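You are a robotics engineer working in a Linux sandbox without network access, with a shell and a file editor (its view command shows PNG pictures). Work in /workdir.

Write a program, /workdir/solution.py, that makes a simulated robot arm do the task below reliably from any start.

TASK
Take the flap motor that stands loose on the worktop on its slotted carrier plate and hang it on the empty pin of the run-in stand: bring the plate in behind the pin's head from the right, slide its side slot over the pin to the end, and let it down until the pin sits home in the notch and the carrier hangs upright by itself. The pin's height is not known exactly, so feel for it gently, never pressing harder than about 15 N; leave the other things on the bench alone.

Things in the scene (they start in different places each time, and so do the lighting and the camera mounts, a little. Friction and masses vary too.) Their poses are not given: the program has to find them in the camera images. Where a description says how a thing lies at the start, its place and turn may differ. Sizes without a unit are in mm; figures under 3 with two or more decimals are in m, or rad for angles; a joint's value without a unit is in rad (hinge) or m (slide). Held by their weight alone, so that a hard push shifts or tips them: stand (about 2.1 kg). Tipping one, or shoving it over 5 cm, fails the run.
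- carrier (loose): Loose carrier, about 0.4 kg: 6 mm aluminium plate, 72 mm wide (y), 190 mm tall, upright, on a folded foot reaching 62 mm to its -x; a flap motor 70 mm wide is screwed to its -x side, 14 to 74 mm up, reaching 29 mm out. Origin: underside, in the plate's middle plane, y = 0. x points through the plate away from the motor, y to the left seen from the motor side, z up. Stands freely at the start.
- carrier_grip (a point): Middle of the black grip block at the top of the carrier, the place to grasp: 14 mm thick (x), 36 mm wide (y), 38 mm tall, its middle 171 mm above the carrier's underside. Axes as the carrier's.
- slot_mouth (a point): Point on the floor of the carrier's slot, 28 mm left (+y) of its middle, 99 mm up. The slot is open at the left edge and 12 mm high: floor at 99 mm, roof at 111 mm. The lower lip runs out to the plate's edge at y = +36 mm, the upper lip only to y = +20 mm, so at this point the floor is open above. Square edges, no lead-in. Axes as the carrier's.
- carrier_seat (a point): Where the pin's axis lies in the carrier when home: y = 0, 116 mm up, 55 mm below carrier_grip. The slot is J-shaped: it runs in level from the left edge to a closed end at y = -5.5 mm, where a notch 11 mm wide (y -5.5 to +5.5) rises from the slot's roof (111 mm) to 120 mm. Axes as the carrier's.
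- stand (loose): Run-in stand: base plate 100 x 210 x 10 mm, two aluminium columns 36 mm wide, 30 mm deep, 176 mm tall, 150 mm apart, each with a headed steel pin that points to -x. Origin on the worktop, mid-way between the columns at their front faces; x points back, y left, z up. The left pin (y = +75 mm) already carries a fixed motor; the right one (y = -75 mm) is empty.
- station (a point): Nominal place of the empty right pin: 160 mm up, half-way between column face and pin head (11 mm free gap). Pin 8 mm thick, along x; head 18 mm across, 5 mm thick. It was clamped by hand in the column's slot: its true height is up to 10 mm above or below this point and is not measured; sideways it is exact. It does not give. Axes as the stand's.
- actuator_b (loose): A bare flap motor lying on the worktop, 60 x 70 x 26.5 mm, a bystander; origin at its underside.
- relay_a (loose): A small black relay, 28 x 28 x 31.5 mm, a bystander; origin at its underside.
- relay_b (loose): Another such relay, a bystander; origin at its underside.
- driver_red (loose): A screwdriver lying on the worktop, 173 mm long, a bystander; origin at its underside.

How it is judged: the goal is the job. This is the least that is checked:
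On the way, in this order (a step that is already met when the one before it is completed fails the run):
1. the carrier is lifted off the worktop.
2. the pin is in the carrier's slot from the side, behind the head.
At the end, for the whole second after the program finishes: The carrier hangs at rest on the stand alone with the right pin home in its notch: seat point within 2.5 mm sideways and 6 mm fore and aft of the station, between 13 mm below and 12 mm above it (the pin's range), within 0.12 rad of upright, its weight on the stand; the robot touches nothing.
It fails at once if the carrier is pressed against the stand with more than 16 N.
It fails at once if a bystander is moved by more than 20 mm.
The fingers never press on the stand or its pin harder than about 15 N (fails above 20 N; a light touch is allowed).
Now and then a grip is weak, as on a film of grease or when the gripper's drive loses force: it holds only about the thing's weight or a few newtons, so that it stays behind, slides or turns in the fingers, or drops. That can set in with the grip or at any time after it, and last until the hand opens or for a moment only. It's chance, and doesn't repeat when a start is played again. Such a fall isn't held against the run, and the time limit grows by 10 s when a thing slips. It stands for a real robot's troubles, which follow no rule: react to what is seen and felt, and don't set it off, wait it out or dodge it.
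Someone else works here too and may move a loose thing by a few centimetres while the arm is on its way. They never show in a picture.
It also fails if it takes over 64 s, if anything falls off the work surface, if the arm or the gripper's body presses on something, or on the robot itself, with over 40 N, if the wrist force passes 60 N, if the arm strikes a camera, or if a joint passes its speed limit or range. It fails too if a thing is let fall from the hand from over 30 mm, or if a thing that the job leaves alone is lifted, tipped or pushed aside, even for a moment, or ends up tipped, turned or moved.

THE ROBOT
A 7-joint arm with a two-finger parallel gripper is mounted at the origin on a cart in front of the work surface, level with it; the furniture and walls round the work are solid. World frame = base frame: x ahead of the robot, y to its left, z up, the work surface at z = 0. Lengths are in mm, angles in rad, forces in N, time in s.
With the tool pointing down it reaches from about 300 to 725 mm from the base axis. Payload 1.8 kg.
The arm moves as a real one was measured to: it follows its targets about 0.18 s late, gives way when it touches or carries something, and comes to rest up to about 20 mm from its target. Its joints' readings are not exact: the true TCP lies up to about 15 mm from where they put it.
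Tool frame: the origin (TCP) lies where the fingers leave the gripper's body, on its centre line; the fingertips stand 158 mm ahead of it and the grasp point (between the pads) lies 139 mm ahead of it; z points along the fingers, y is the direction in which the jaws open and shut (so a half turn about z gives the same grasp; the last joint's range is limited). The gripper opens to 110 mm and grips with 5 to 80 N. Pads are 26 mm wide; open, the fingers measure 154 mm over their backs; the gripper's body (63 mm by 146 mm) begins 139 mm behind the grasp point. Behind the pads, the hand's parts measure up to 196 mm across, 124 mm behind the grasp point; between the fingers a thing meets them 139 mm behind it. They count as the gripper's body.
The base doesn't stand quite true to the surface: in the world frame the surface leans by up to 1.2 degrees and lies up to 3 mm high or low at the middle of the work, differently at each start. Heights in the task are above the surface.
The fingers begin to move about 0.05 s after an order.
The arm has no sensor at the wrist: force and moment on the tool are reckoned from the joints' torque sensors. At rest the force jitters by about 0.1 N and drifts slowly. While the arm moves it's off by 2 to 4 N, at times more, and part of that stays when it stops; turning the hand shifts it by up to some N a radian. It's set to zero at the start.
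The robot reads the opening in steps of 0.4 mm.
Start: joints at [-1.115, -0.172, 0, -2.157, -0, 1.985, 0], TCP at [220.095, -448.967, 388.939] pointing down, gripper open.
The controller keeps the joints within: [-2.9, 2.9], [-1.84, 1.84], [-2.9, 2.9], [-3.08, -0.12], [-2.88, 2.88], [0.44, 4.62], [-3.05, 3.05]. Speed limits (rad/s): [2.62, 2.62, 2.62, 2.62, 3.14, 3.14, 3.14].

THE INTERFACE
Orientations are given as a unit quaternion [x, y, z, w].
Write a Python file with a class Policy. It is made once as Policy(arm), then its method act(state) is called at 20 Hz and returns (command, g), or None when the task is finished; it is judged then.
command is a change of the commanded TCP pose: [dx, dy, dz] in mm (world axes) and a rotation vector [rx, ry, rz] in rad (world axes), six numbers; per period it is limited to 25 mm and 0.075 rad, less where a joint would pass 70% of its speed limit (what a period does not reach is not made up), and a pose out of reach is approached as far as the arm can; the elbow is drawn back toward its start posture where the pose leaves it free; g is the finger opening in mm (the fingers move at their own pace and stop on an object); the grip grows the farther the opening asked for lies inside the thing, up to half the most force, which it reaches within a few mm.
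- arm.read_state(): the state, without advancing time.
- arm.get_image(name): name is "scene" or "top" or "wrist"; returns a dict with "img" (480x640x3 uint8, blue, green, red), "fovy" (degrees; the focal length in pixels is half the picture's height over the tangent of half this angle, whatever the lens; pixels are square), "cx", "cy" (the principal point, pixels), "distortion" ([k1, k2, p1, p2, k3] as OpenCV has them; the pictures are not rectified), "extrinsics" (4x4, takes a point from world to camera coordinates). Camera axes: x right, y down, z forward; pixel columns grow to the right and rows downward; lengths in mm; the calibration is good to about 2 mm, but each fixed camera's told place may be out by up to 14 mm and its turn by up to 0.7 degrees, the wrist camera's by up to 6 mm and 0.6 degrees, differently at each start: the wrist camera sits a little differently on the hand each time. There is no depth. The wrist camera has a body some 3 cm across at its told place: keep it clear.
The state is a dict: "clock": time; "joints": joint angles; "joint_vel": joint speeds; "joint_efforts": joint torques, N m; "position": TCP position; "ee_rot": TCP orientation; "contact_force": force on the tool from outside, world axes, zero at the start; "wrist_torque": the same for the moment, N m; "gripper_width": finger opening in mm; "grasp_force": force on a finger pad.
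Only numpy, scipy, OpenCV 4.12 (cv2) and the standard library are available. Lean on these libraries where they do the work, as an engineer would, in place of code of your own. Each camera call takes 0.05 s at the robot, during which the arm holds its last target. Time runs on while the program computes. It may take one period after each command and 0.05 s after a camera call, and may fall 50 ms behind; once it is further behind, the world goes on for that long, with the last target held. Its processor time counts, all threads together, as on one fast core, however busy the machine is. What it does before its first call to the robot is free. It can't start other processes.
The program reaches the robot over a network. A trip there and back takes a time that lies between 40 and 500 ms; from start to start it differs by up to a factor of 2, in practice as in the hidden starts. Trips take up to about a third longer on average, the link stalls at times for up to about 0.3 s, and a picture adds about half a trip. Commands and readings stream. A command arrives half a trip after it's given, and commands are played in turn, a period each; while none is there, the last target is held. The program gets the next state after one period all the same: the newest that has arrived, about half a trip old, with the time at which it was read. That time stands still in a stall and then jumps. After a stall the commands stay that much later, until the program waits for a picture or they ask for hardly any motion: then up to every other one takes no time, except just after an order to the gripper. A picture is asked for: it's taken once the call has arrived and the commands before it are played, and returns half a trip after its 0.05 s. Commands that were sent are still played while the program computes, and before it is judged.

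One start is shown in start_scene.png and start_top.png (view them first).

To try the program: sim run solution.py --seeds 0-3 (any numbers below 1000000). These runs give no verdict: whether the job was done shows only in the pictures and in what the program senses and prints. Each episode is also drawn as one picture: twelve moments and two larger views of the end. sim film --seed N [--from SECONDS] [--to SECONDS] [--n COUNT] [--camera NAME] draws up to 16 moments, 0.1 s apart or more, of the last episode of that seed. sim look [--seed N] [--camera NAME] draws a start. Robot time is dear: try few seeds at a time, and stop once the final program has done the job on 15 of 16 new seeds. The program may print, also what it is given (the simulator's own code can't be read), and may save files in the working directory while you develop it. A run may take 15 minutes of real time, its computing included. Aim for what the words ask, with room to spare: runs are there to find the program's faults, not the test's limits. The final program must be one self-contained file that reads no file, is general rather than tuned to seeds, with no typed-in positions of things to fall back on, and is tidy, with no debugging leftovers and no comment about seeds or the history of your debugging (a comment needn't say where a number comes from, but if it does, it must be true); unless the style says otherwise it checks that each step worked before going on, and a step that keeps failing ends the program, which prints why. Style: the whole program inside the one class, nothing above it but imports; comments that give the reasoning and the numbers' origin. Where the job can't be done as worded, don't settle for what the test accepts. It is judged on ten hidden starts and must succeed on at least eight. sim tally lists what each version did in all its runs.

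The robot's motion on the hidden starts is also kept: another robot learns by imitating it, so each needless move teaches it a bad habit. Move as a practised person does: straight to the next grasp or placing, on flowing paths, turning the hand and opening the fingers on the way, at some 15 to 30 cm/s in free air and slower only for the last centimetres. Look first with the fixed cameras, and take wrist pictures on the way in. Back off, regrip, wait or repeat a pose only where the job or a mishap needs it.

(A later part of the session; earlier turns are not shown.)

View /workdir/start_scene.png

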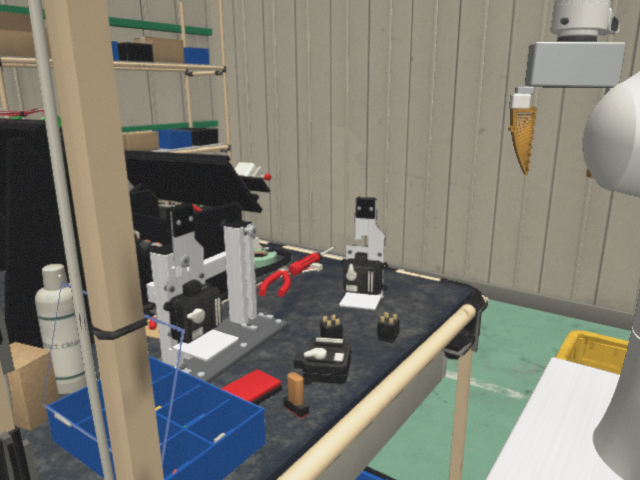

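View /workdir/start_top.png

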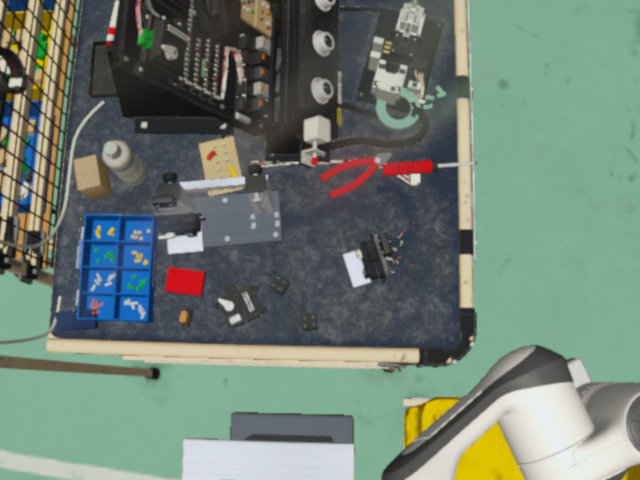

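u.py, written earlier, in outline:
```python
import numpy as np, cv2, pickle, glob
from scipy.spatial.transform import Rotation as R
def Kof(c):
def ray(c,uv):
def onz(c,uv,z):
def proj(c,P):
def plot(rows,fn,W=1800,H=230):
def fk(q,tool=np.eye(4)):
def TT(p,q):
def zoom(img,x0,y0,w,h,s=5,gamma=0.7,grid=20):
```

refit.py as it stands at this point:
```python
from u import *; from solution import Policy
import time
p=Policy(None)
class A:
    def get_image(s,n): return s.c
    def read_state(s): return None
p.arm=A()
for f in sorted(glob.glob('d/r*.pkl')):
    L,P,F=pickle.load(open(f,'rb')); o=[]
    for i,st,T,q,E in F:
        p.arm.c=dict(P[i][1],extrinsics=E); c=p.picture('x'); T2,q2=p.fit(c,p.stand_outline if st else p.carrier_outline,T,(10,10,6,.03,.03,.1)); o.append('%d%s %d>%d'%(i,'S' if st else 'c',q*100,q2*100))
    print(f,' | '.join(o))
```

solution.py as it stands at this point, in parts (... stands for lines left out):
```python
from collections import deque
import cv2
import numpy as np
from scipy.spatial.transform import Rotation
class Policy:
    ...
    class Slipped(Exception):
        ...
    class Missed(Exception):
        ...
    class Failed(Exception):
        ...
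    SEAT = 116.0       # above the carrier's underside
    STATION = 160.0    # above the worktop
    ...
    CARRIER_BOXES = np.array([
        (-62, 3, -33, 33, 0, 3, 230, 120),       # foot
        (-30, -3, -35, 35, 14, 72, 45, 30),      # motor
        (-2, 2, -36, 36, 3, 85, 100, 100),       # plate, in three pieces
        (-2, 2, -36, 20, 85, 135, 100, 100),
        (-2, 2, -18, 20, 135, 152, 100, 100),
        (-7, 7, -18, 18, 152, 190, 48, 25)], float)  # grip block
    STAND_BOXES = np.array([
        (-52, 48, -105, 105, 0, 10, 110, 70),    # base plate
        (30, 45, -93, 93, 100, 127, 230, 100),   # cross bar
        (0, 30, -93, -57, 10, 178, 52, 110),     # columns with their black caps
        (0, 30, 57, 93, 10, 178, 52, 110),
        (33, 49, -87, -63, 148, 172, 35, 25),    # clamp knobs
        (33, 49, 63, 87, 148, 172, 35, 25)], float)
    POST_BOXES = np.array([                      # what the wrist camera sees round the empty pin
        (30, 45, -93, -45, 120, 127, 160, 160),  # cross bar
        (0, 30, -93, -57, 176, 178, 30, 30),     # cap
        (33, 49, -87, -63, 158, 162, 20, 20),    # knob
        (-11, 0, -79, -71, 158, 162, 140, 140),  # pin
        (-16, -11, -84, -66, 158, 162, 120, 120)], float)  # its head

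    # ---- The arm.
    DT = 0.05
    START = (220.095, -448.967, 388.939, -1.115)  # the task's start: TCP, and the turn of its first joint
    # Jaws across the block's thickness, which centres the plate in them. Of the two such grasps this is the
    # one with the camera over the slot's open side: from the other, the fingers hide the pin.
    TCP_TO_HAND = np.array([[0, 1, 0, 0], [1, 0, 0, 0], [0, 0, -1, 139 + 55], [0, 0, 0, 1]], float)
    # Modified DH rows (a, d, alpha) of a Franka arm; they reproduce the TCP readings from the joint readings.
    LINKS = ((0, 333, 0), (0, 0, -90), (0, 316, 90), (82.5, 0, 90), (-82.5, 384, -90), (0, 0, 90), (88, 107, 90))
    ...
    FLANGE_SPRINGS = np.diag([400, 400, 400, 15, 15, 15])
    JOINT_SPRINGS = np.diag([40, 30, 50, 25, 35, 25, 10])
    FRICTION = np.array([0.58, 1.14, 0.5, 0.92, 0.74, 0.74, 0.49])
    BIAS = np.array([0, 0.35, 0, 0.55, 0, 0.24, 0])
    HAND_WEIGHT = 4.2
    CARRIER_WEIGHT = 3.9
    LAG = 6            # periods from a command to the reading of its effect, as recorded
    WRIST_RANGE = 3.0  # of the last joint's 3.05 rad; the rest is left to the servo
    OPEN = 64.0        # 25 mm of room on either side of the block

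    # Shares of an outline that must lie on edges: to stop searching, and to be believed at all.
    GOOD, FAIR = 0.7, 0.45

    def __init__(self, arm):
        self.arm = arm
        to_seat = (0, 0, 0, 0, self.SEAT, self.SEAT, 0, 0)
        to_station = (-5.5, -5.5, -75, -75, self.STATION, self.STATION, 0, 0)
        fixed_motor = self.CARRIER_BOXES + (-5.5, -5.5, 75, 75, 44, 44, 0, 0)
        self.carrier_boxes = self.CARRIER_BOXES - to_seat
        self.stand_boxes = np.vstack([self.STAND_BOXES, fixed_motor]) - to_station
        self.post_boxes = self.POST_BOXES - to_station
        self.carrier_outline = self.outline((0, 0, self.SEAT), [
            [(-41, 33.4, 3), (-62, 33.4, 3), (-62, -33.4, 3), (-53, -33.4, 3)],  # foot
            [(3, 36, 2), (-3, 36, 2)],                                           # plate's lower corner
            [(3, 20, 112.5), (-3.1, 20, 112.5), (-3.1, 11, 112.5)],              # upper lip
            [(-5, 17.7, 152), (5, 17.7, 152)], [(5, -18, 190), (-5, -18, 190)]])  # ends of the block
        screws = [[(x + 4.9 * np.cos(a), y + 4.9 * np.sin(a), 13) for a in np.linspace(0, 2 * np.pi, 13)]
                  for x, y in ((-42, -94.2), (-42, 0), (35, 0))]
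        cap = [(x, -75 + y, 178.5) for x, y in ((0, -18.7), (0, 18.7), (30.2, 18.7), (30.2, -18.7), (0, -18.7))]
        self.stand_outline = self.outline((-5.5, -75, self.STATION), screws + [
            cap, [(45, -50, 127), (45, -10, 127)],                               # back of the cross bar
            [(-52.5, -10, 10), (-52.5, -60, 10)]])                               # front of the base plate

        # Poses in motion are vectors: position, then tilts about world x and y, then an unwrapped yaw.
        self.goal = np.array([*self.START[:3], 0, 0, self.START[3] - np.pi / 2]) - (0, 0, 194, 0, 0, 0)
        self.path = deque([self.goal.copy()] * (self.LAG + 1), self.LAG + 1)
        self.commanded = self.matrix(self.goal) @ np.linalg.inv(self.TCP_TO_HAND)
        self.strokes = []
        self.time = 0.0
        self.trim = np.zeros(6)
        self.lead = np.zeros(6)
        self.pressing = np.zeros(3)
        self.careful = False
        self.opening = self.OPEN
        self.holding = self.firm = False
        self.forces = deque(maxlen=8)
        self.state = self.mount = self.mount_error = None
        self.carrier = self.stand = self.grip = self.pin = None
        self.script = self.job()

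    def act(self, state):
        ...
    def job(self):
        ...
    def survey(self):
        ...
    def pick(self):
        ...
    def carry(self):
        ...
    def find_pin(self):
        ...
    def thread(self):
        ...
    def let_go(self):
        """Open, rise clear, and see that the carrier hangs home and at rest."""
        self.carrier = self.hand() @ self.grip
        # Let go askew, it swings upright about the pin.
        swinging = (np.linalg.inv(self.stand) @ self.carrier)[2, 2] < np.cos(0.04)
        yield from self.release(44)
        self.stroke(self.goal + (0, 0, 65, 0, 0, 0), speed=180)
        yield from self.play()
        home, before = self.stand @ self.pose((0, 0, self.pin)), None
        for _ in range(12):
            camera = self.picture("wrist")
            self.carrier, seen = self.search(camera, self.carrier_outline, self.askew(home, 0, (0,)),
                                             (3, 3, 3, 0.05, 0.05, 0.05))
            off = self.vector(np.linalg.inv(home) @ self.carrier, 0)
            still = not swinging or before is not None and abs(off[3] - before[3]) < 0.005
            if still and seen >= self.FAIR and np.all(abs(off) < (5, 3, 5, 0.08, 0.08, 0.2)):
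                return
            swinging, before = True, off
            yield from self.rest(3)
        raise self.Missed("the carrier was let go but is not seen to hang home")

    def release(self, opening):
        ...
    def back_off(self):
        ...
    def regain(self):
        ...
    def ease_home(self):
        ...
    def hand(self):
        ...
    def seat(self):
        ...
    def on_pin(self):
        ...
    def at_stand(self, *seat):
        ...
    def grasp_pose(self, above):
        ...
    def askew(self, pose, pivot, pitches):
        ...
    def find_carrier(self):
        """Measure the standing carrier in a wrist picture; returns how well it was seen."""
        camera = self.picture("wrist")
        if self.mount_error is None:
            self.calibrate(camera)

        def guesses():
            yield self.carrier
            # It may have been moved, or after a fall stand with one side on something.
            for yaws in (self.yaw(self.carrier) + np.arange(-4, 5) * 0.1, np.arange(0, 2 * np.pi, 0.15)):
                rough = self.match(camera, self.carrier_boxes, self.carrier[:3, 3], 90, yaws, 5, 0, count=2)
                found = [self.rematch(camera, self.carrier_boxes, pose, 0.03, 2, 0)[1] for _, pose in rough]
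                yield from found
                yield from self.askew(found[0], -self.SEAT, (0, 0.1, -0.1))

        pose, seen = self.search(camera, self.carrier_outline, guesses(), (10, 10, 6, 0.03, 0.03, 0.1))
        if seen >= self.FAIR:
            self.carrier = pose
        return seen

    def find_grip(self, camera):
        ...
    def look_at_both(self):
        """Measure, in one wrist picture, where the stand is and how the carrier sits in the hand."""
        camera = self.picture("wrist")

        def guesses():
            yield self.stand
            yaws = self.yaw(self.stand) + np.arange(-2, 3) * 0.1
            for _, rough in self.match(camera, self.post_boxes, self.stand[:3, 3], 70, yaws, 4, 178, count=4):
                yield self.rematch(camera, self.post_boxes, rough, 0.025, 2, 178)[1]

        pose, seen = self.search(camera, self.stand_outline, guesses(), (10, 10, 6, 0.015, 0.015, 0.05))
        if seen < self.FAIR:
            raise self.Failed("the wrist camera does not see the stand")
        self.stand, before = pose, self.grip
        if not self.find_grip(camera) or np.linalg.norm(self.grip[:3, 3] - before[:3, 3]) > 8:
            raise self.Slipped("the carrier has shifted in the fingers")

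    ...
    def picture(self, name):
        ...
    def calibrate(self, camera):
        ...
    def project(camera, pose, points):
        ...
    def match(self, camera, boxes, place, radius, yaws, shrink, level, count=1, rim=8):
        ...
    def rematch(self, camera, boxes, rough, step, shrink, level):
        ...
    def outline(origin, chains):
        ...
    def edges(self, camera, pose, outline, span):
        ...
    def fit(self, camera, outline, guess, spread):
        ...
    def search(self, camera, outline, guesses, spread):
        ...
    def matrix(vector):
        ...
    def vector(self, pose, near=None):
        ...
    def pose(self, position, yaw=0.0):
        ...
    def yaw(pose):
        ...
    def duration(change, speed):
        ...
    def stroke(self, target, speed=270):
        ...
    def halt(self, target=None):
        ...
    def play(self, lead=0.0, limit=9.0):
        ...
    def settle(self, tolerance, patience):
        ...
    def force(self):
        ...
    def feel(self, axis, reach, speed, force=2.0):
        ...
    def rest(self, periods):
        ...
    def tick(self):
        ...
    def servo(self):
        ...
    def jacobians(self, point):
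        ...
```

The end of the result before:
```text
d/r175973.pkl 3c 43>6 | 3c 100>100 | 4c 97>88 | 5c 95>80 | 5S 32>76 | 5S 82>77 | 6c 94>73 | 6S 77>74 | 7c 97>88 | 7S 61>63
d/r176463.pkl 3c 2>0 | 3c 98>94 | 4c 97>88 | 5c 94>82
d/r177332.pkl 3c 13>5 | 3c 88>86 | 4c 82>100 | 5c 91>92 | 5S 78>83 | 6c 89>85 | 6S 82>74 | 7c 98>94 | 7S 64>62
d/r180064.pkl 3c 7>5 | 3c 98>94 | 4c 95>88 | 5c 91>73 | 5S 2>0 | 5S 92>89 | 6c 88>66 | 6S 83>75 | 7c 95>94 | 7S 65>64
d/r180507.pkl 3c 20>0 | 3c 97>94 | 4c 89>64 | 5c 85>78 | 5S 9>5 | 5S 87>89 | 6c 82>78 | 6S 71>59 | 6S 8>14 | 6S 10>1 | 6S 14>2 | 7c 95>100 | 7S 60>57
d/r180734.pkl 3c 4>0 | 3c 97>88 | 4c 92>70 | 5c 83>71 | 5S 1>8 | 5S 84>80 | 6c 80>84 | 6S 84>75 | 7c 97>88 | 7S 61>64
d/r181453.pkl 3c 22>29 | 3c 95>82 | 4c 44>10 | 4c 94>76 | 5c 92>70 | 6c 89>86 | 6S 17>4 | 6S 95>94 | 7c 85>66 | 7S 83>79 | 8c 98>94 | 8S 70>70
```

```bash
cd /workdir; cat > ov.py <<'E'
from u import *; from solution import Policy
import sys
p=Policy(None)
class A:
    def get_image(s,n): return s.c
    def read_state(s): return None
p.arm=A(); out=[]
for a in sys.argv[1:]:
    tag,k=a.split(':'); L,P,F=pickle.load(open('d/r%s.pkl'%tag,'rb')); st=k[-1]=='S'; i=int(k[:-1])
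    _,_,T,q,E=max([f for f in F if f[0]==i and f[1]==st],key=lambda f:f[3]); p.arm.c=dict(P[i][1],extrinsics=E); c=p.picture('x'); o=p.stand_outline if st else p.carrier_outline
    n,sh,ok,hid=p.edges(c,T,o,2); ok&=abs(sh)<1; uv=p.project(c,T,o[0]); x0,y0=np.clip(((uv.max(0)+uv.min(0))/2).astype(int)-[80,115],0,[480,250])
    im=zoom(c['img'],x0,y0,160,230,4,grid=0)
    for q,k,h in zip(uv,ok,hid): cv2.circle(im,tuple(np.int32((q-[x0,y0]+.5)*32)),12,(255,0,0) if h else (0,200,0) if k else (0,0,255),-1,cv2.LINE_AA,3)
    out.append(im)
while len(out)%3: out.append(out[0]*0)
cv2.imwrite('a.png',np.vstack([np.hstack(out[i:i+3]) for i in range(0,len(out),3)]))
E
python3 ov.py 180064:6c 180507:4c 181453:7c 180507:6S 177332:5S 180734:5c
```

View /workdir/a.png

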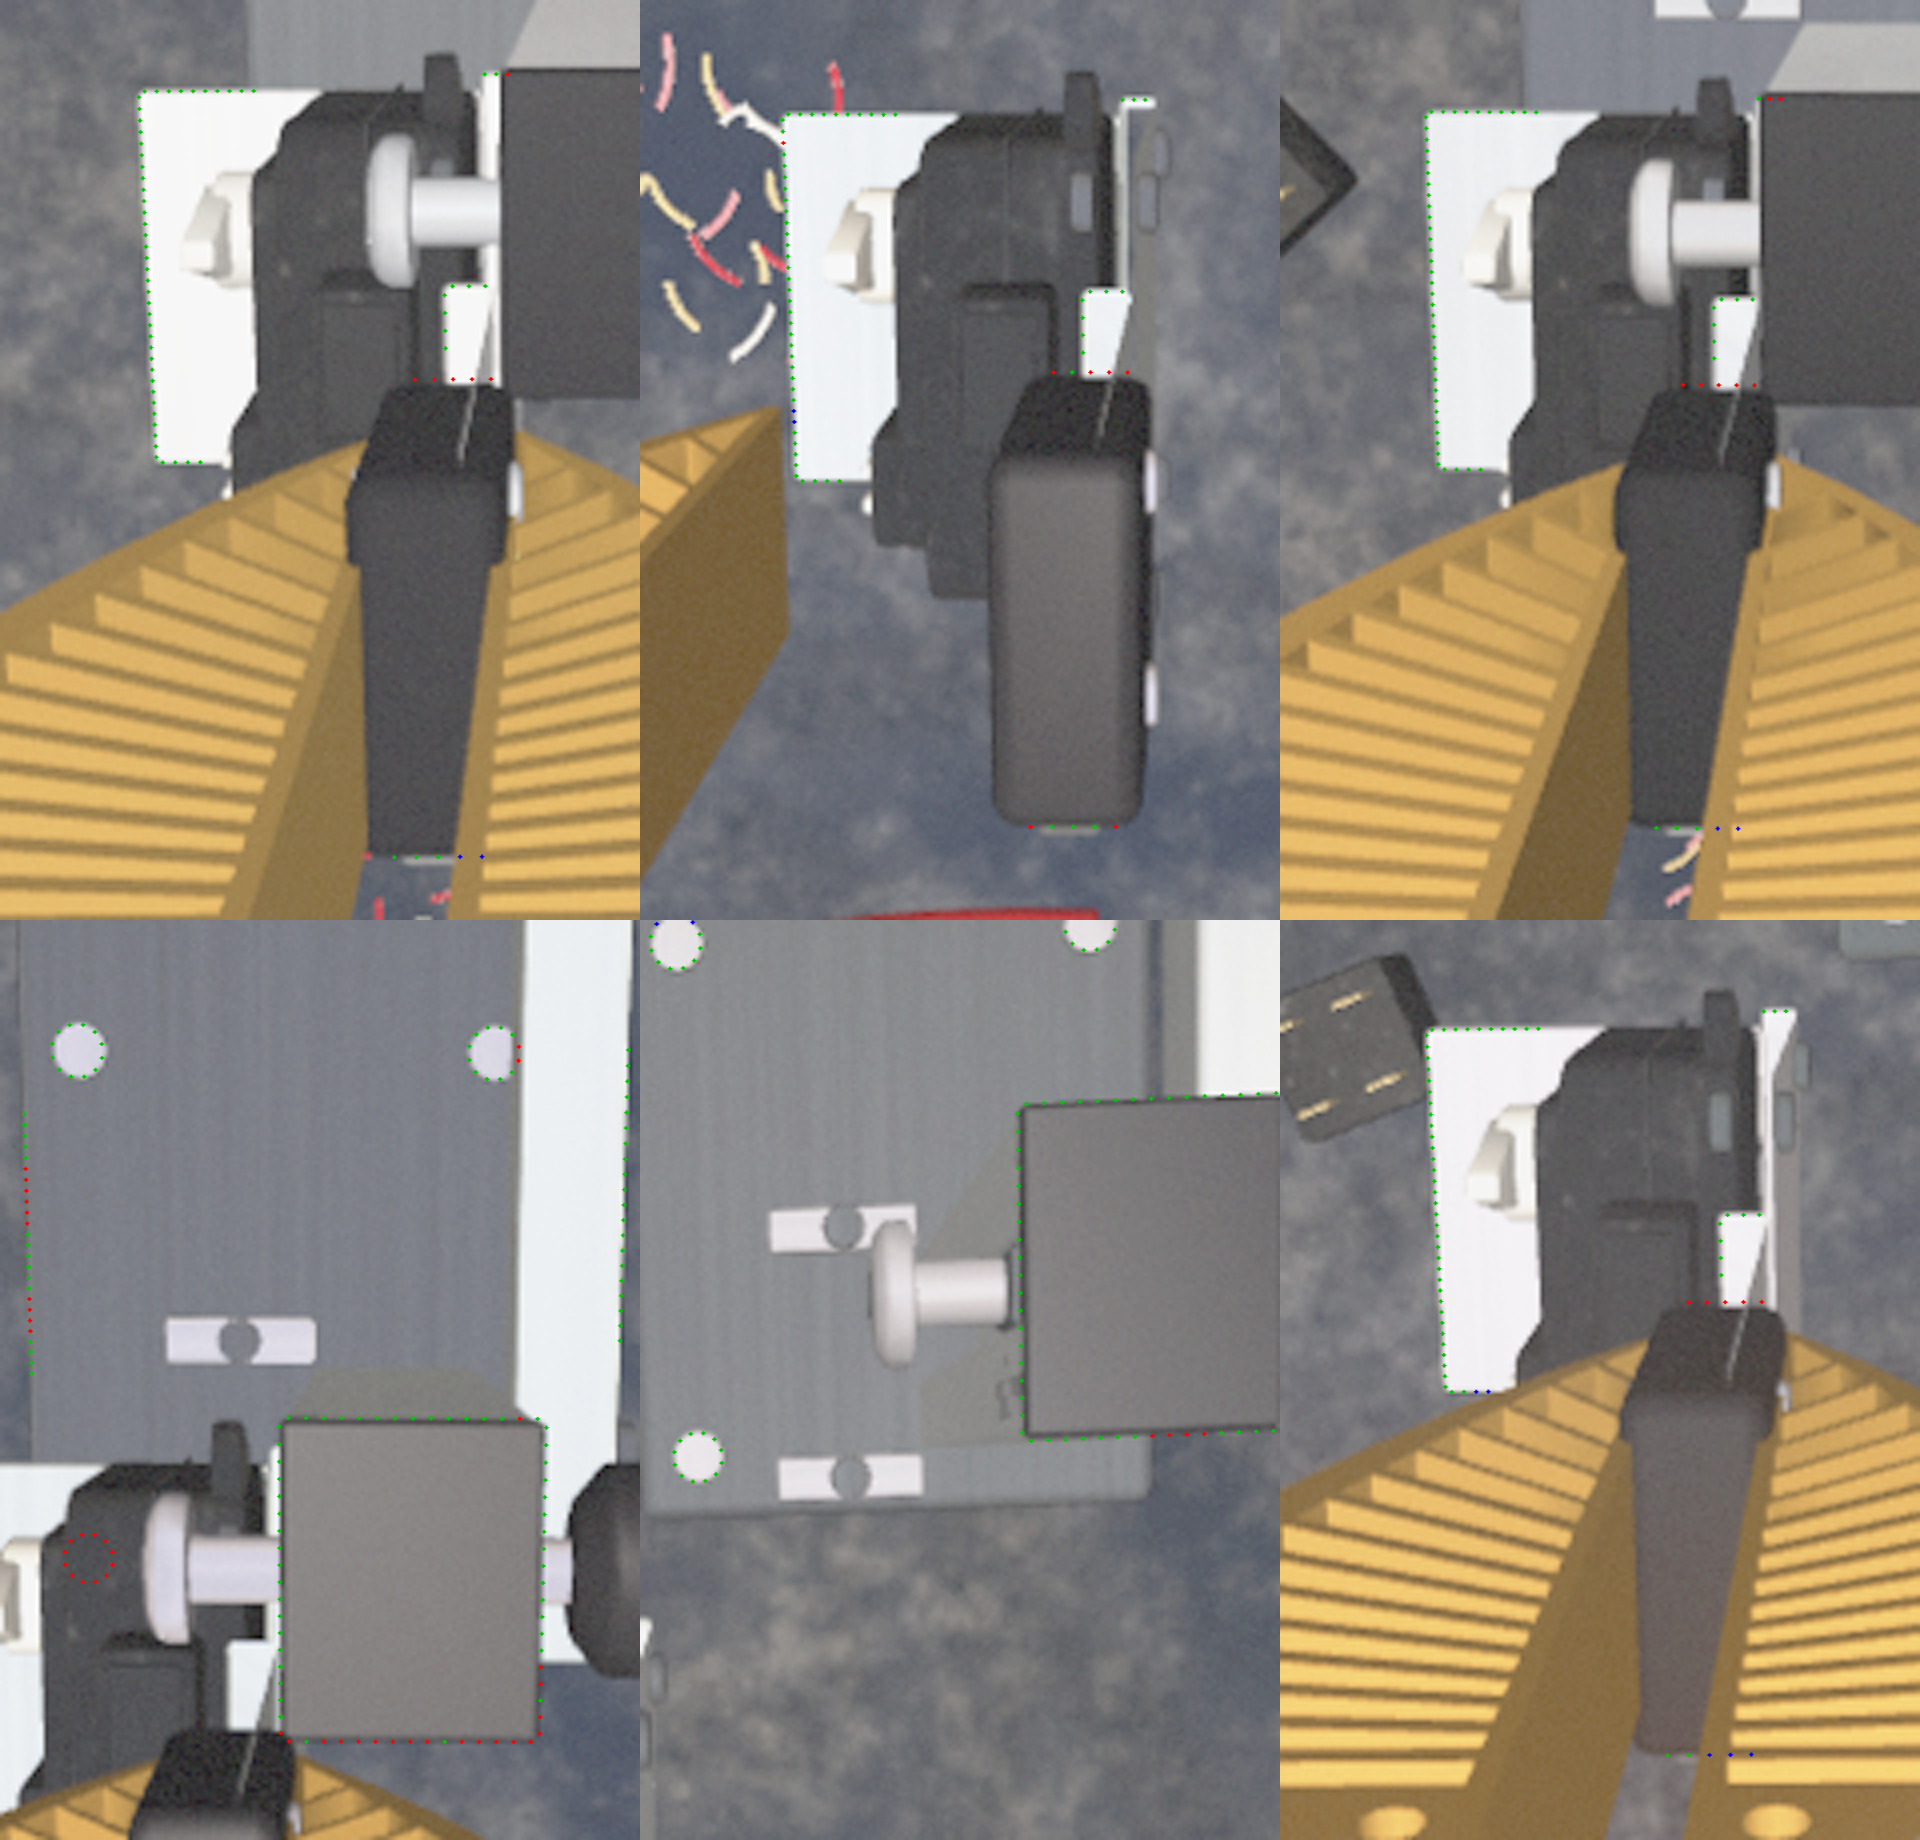

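```bash
cd /workdir; cat > ed.py <<'E'
class Ed:
    def __init__(o,f): o.f=f; o.s=open(f).read()
    def between(o,a,b,new):
        i=o.s.index(a); j=o.s.index(b,i); o.s=o.s[:i]+new+o.s[j:]; o.save()
    def rep(o,a,b):
        assert o.s.count(a)==1,(a,o.s.count(a)); o.s=o.s.replace(a,b); o.save()
    def save(o): open(o.f,'w').write(o.s)
E
python3 - <<'E'
from ed import Ed
e=Ed('solution.py')
e.between("    POST_BOXES =","\n    # ---- The arm","")
e.rep("        self.post_boxes = self.POST_BOXES - to_station\n","")
e.rep("(-5, 17.7, 152), (5, 17.7, 152)","(-5, 17.1, 152), (5, 17.1, 152)")
e.between("        self.stand_outline =","\n        # Poses in motion",'''        bar = [(45, -50, 127), (45, -10, 127)]  # its back edge
        self.stand_outline = self.outline((-5.5, -75, self.STATION), [*screws, cap, bar])
''')
e.between('''        camera = self.picture("wrist")

        def guesses():
            yield self.stand''',"        if seen < self.FAIR:\n            raise",'''        camera = self.picture("wrist")
        # A fit reaches about 4 mm, so it is started from a grid of places, nearest first. A template would not
        # do here: from close by, the black cap can shine as grey as the base.
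        grid = sorted(((x, y, 0) for x in range(-63, 64, 7) for y in range(-63, 64, 7)), key=np.linalg.norm)
        guesses = (self.stand @ self.pose(shift) for shift in grid)
        pose, seen = self.search(camera, self.stand_outline, guesses, (10, 10, 6, 0.015, 0.015, 0.05))
''')
e.rep("GOOD, FAIR = 0.7, 0.45","GOOD, FAIR = 0.6, 0.42")
E
python3 refit.py; cat > stress.py <<'E'
from u import *; from solution import Policy
import time,sys
from multiprocessing import Pool
np.set_printoptions(suppress=True,precision=2,linewidth=200); cv2.setNumThreads(1)
p=Policy(None)
class A:
    def get_image(s,n): return s.c
    def read_state(s): return None
p.arm=A(); p.find_grip=lambda c:True; p.grip=np.eye(4); p.mount_error=np.eye(4); p.mount=np.eye(4)
def one(f):
    rg=np.random.default_rng(0); L,P,F=pickle.load(open(f,'rb')); o=''
    for st in (True,False):
        FF=[x for x in F if x[1]==st]
        if not FF: continue
        i=FF[0][0]; _,_,T,q,E=max([x for x in FF if x[0]==i],key=lambda x:x[3]); p.arm.c=dict(P[i][1],extrinsics=E); r=[]
        for k in range(10):
            a=rg.uniform(0,7); d=rg.uniform(5,50); t=time.process_time()
            G=p.pose(T[:3,3]+[d*np.cos(a),d*np.sin(a),rg.uniform(-8,8)],p.yaw(T)+rg.uniform(-1,1)*(.1 if st else .4))
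            try:
                if st: p.stand=G; p.look_at_both(); X=p.stand
                else: p.carrier=G; p.find_carrier(); X=p.carrier
                r.append([*abs(X[:3,3]-T[:3,3]),time.process_time()-t])
            except p.Failed: r.append([99,99,99,time.process_time()-t])
        o+=' %s q%.2f max %s mean %s'%('S' if st else 'C',q,np.max(r,0),np.mean(r,0))
    return f+o
print(*Pool(4).map(one,sorted(glob.glob('d/r*.pkl'))),sep='\n')
E
OMP_NUM_THREADS=1 OPENBLAS_NUM_THREADS=1 python3 stress.py
```

```text
d/r175973.pkl 3c 43>6 | 3c 100>100 | 4c 97>100 | 5c 95>93 | 5S 32>2 | 5S 82>78 | 6c 94>92 | 6S 77>84 | 7c 97>82 | 7S 61>67
d/r176463.pkl 3c 2>2 | 3c 98>88 | 4c 97>88 | 5c 94>94
d/r177332.pkl 3c 13>5 | 3c 88>96 | 4c 82>93 | 5c 91>92 | 5S 78>83 | 6c 89>92 | 6S 82>74 | 7c 98>94 | 7S 64>62
d/r180064.pkl 3c 7>2 | 3c 98>100 | 4c 95>94 | 5c 91>93 | 5S 2>3 | 5S 92>86 | 6c 88>92 | 6S 83>77 | 7c 95>94 | 7S 65>63
d/r180507.pkl 3c 20>0 | 3c 97>94 | 4c 89>82 | 5c 85>92 | 5S 9>5 | 5S 87>91 | 6c 82>86 | 6S 71>55 | 6S 8>13 | 6S 10>0 | 6S 14>2 | 7c 95>100 | 7S 60>57
d/r180734.pkl 3c 4>0 | 3c 97>88 | 4c 92>88 | 5c 83>85 | 5S 1>10 | 5S 84>78 | 6c 80>84 | 6S 84>75 | 7c 97>88 | 7S 61>67
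d/r181453.pkl 3c 22>32 | 3c 95>82 | 4c 44>10 | 4c 94>94 | 5c 92>100 | 6c 89>86 | 6S 17>4 | 6S 95>96 | 7c 85>89 | 7S 83>79 | 8c 98>94 | 8S 70>73
d/r175973.pkl S q0.83 max [0.22 0.04 0.96 0.31] mean [0.18 0.03 0.81 0.14] C q1.00 max [3.38 0.71 2.67 0.06] mean [0.49 0.5  1.55 0.05]
d/r176463.pkl C q0.99 max [0.88 0.11 5.16 0.09] mean [0.51 0.07 2.85 0.07]
d/r177332.pkl S q0.79 max [0.08 0.06 0.52 0.39] mean [0.04 0.03 0.26 0.14] C q0.88 max [0.34 0.97 3.41 0.06] mean [0.32 0.67 2.39 0.06]
d/r180064.pkl S q0.93 max [0.09 0.01 0.47 0.3 ] mean [0.06 0.   0.31 0.13] C q0.99 max [0.43 0.17 1.65 0.06] mean [0.23 0.08 0.7  0.06]
d/r180507.pkl S q0.88 max [0.24 0.02 1.04 0.3 ] mean [0.19 0.01 0.83 0.13] C q0.97 max [18.04 46.39  7.18  0.31] mean [2.05 4.66 1.31 0.09]
d/r180734.pkl S q0.85 max [0.32 0.03 1.29 0.3 ] mean [0.28 0.02 1.09 0.14] C q0.97 max [0.47 0.08 1.73 0.07] mean [0.16 0.04 0.56 0.06]
d/r181453.pkl S q0.96 max [0.19 0.01 0.85 0.39] mean [0.06 0.   0.37 0.14] C q0.96 max [0.46 0.55 2.61 0.06] mean [0.23 0.25 1.12 0.06]
```

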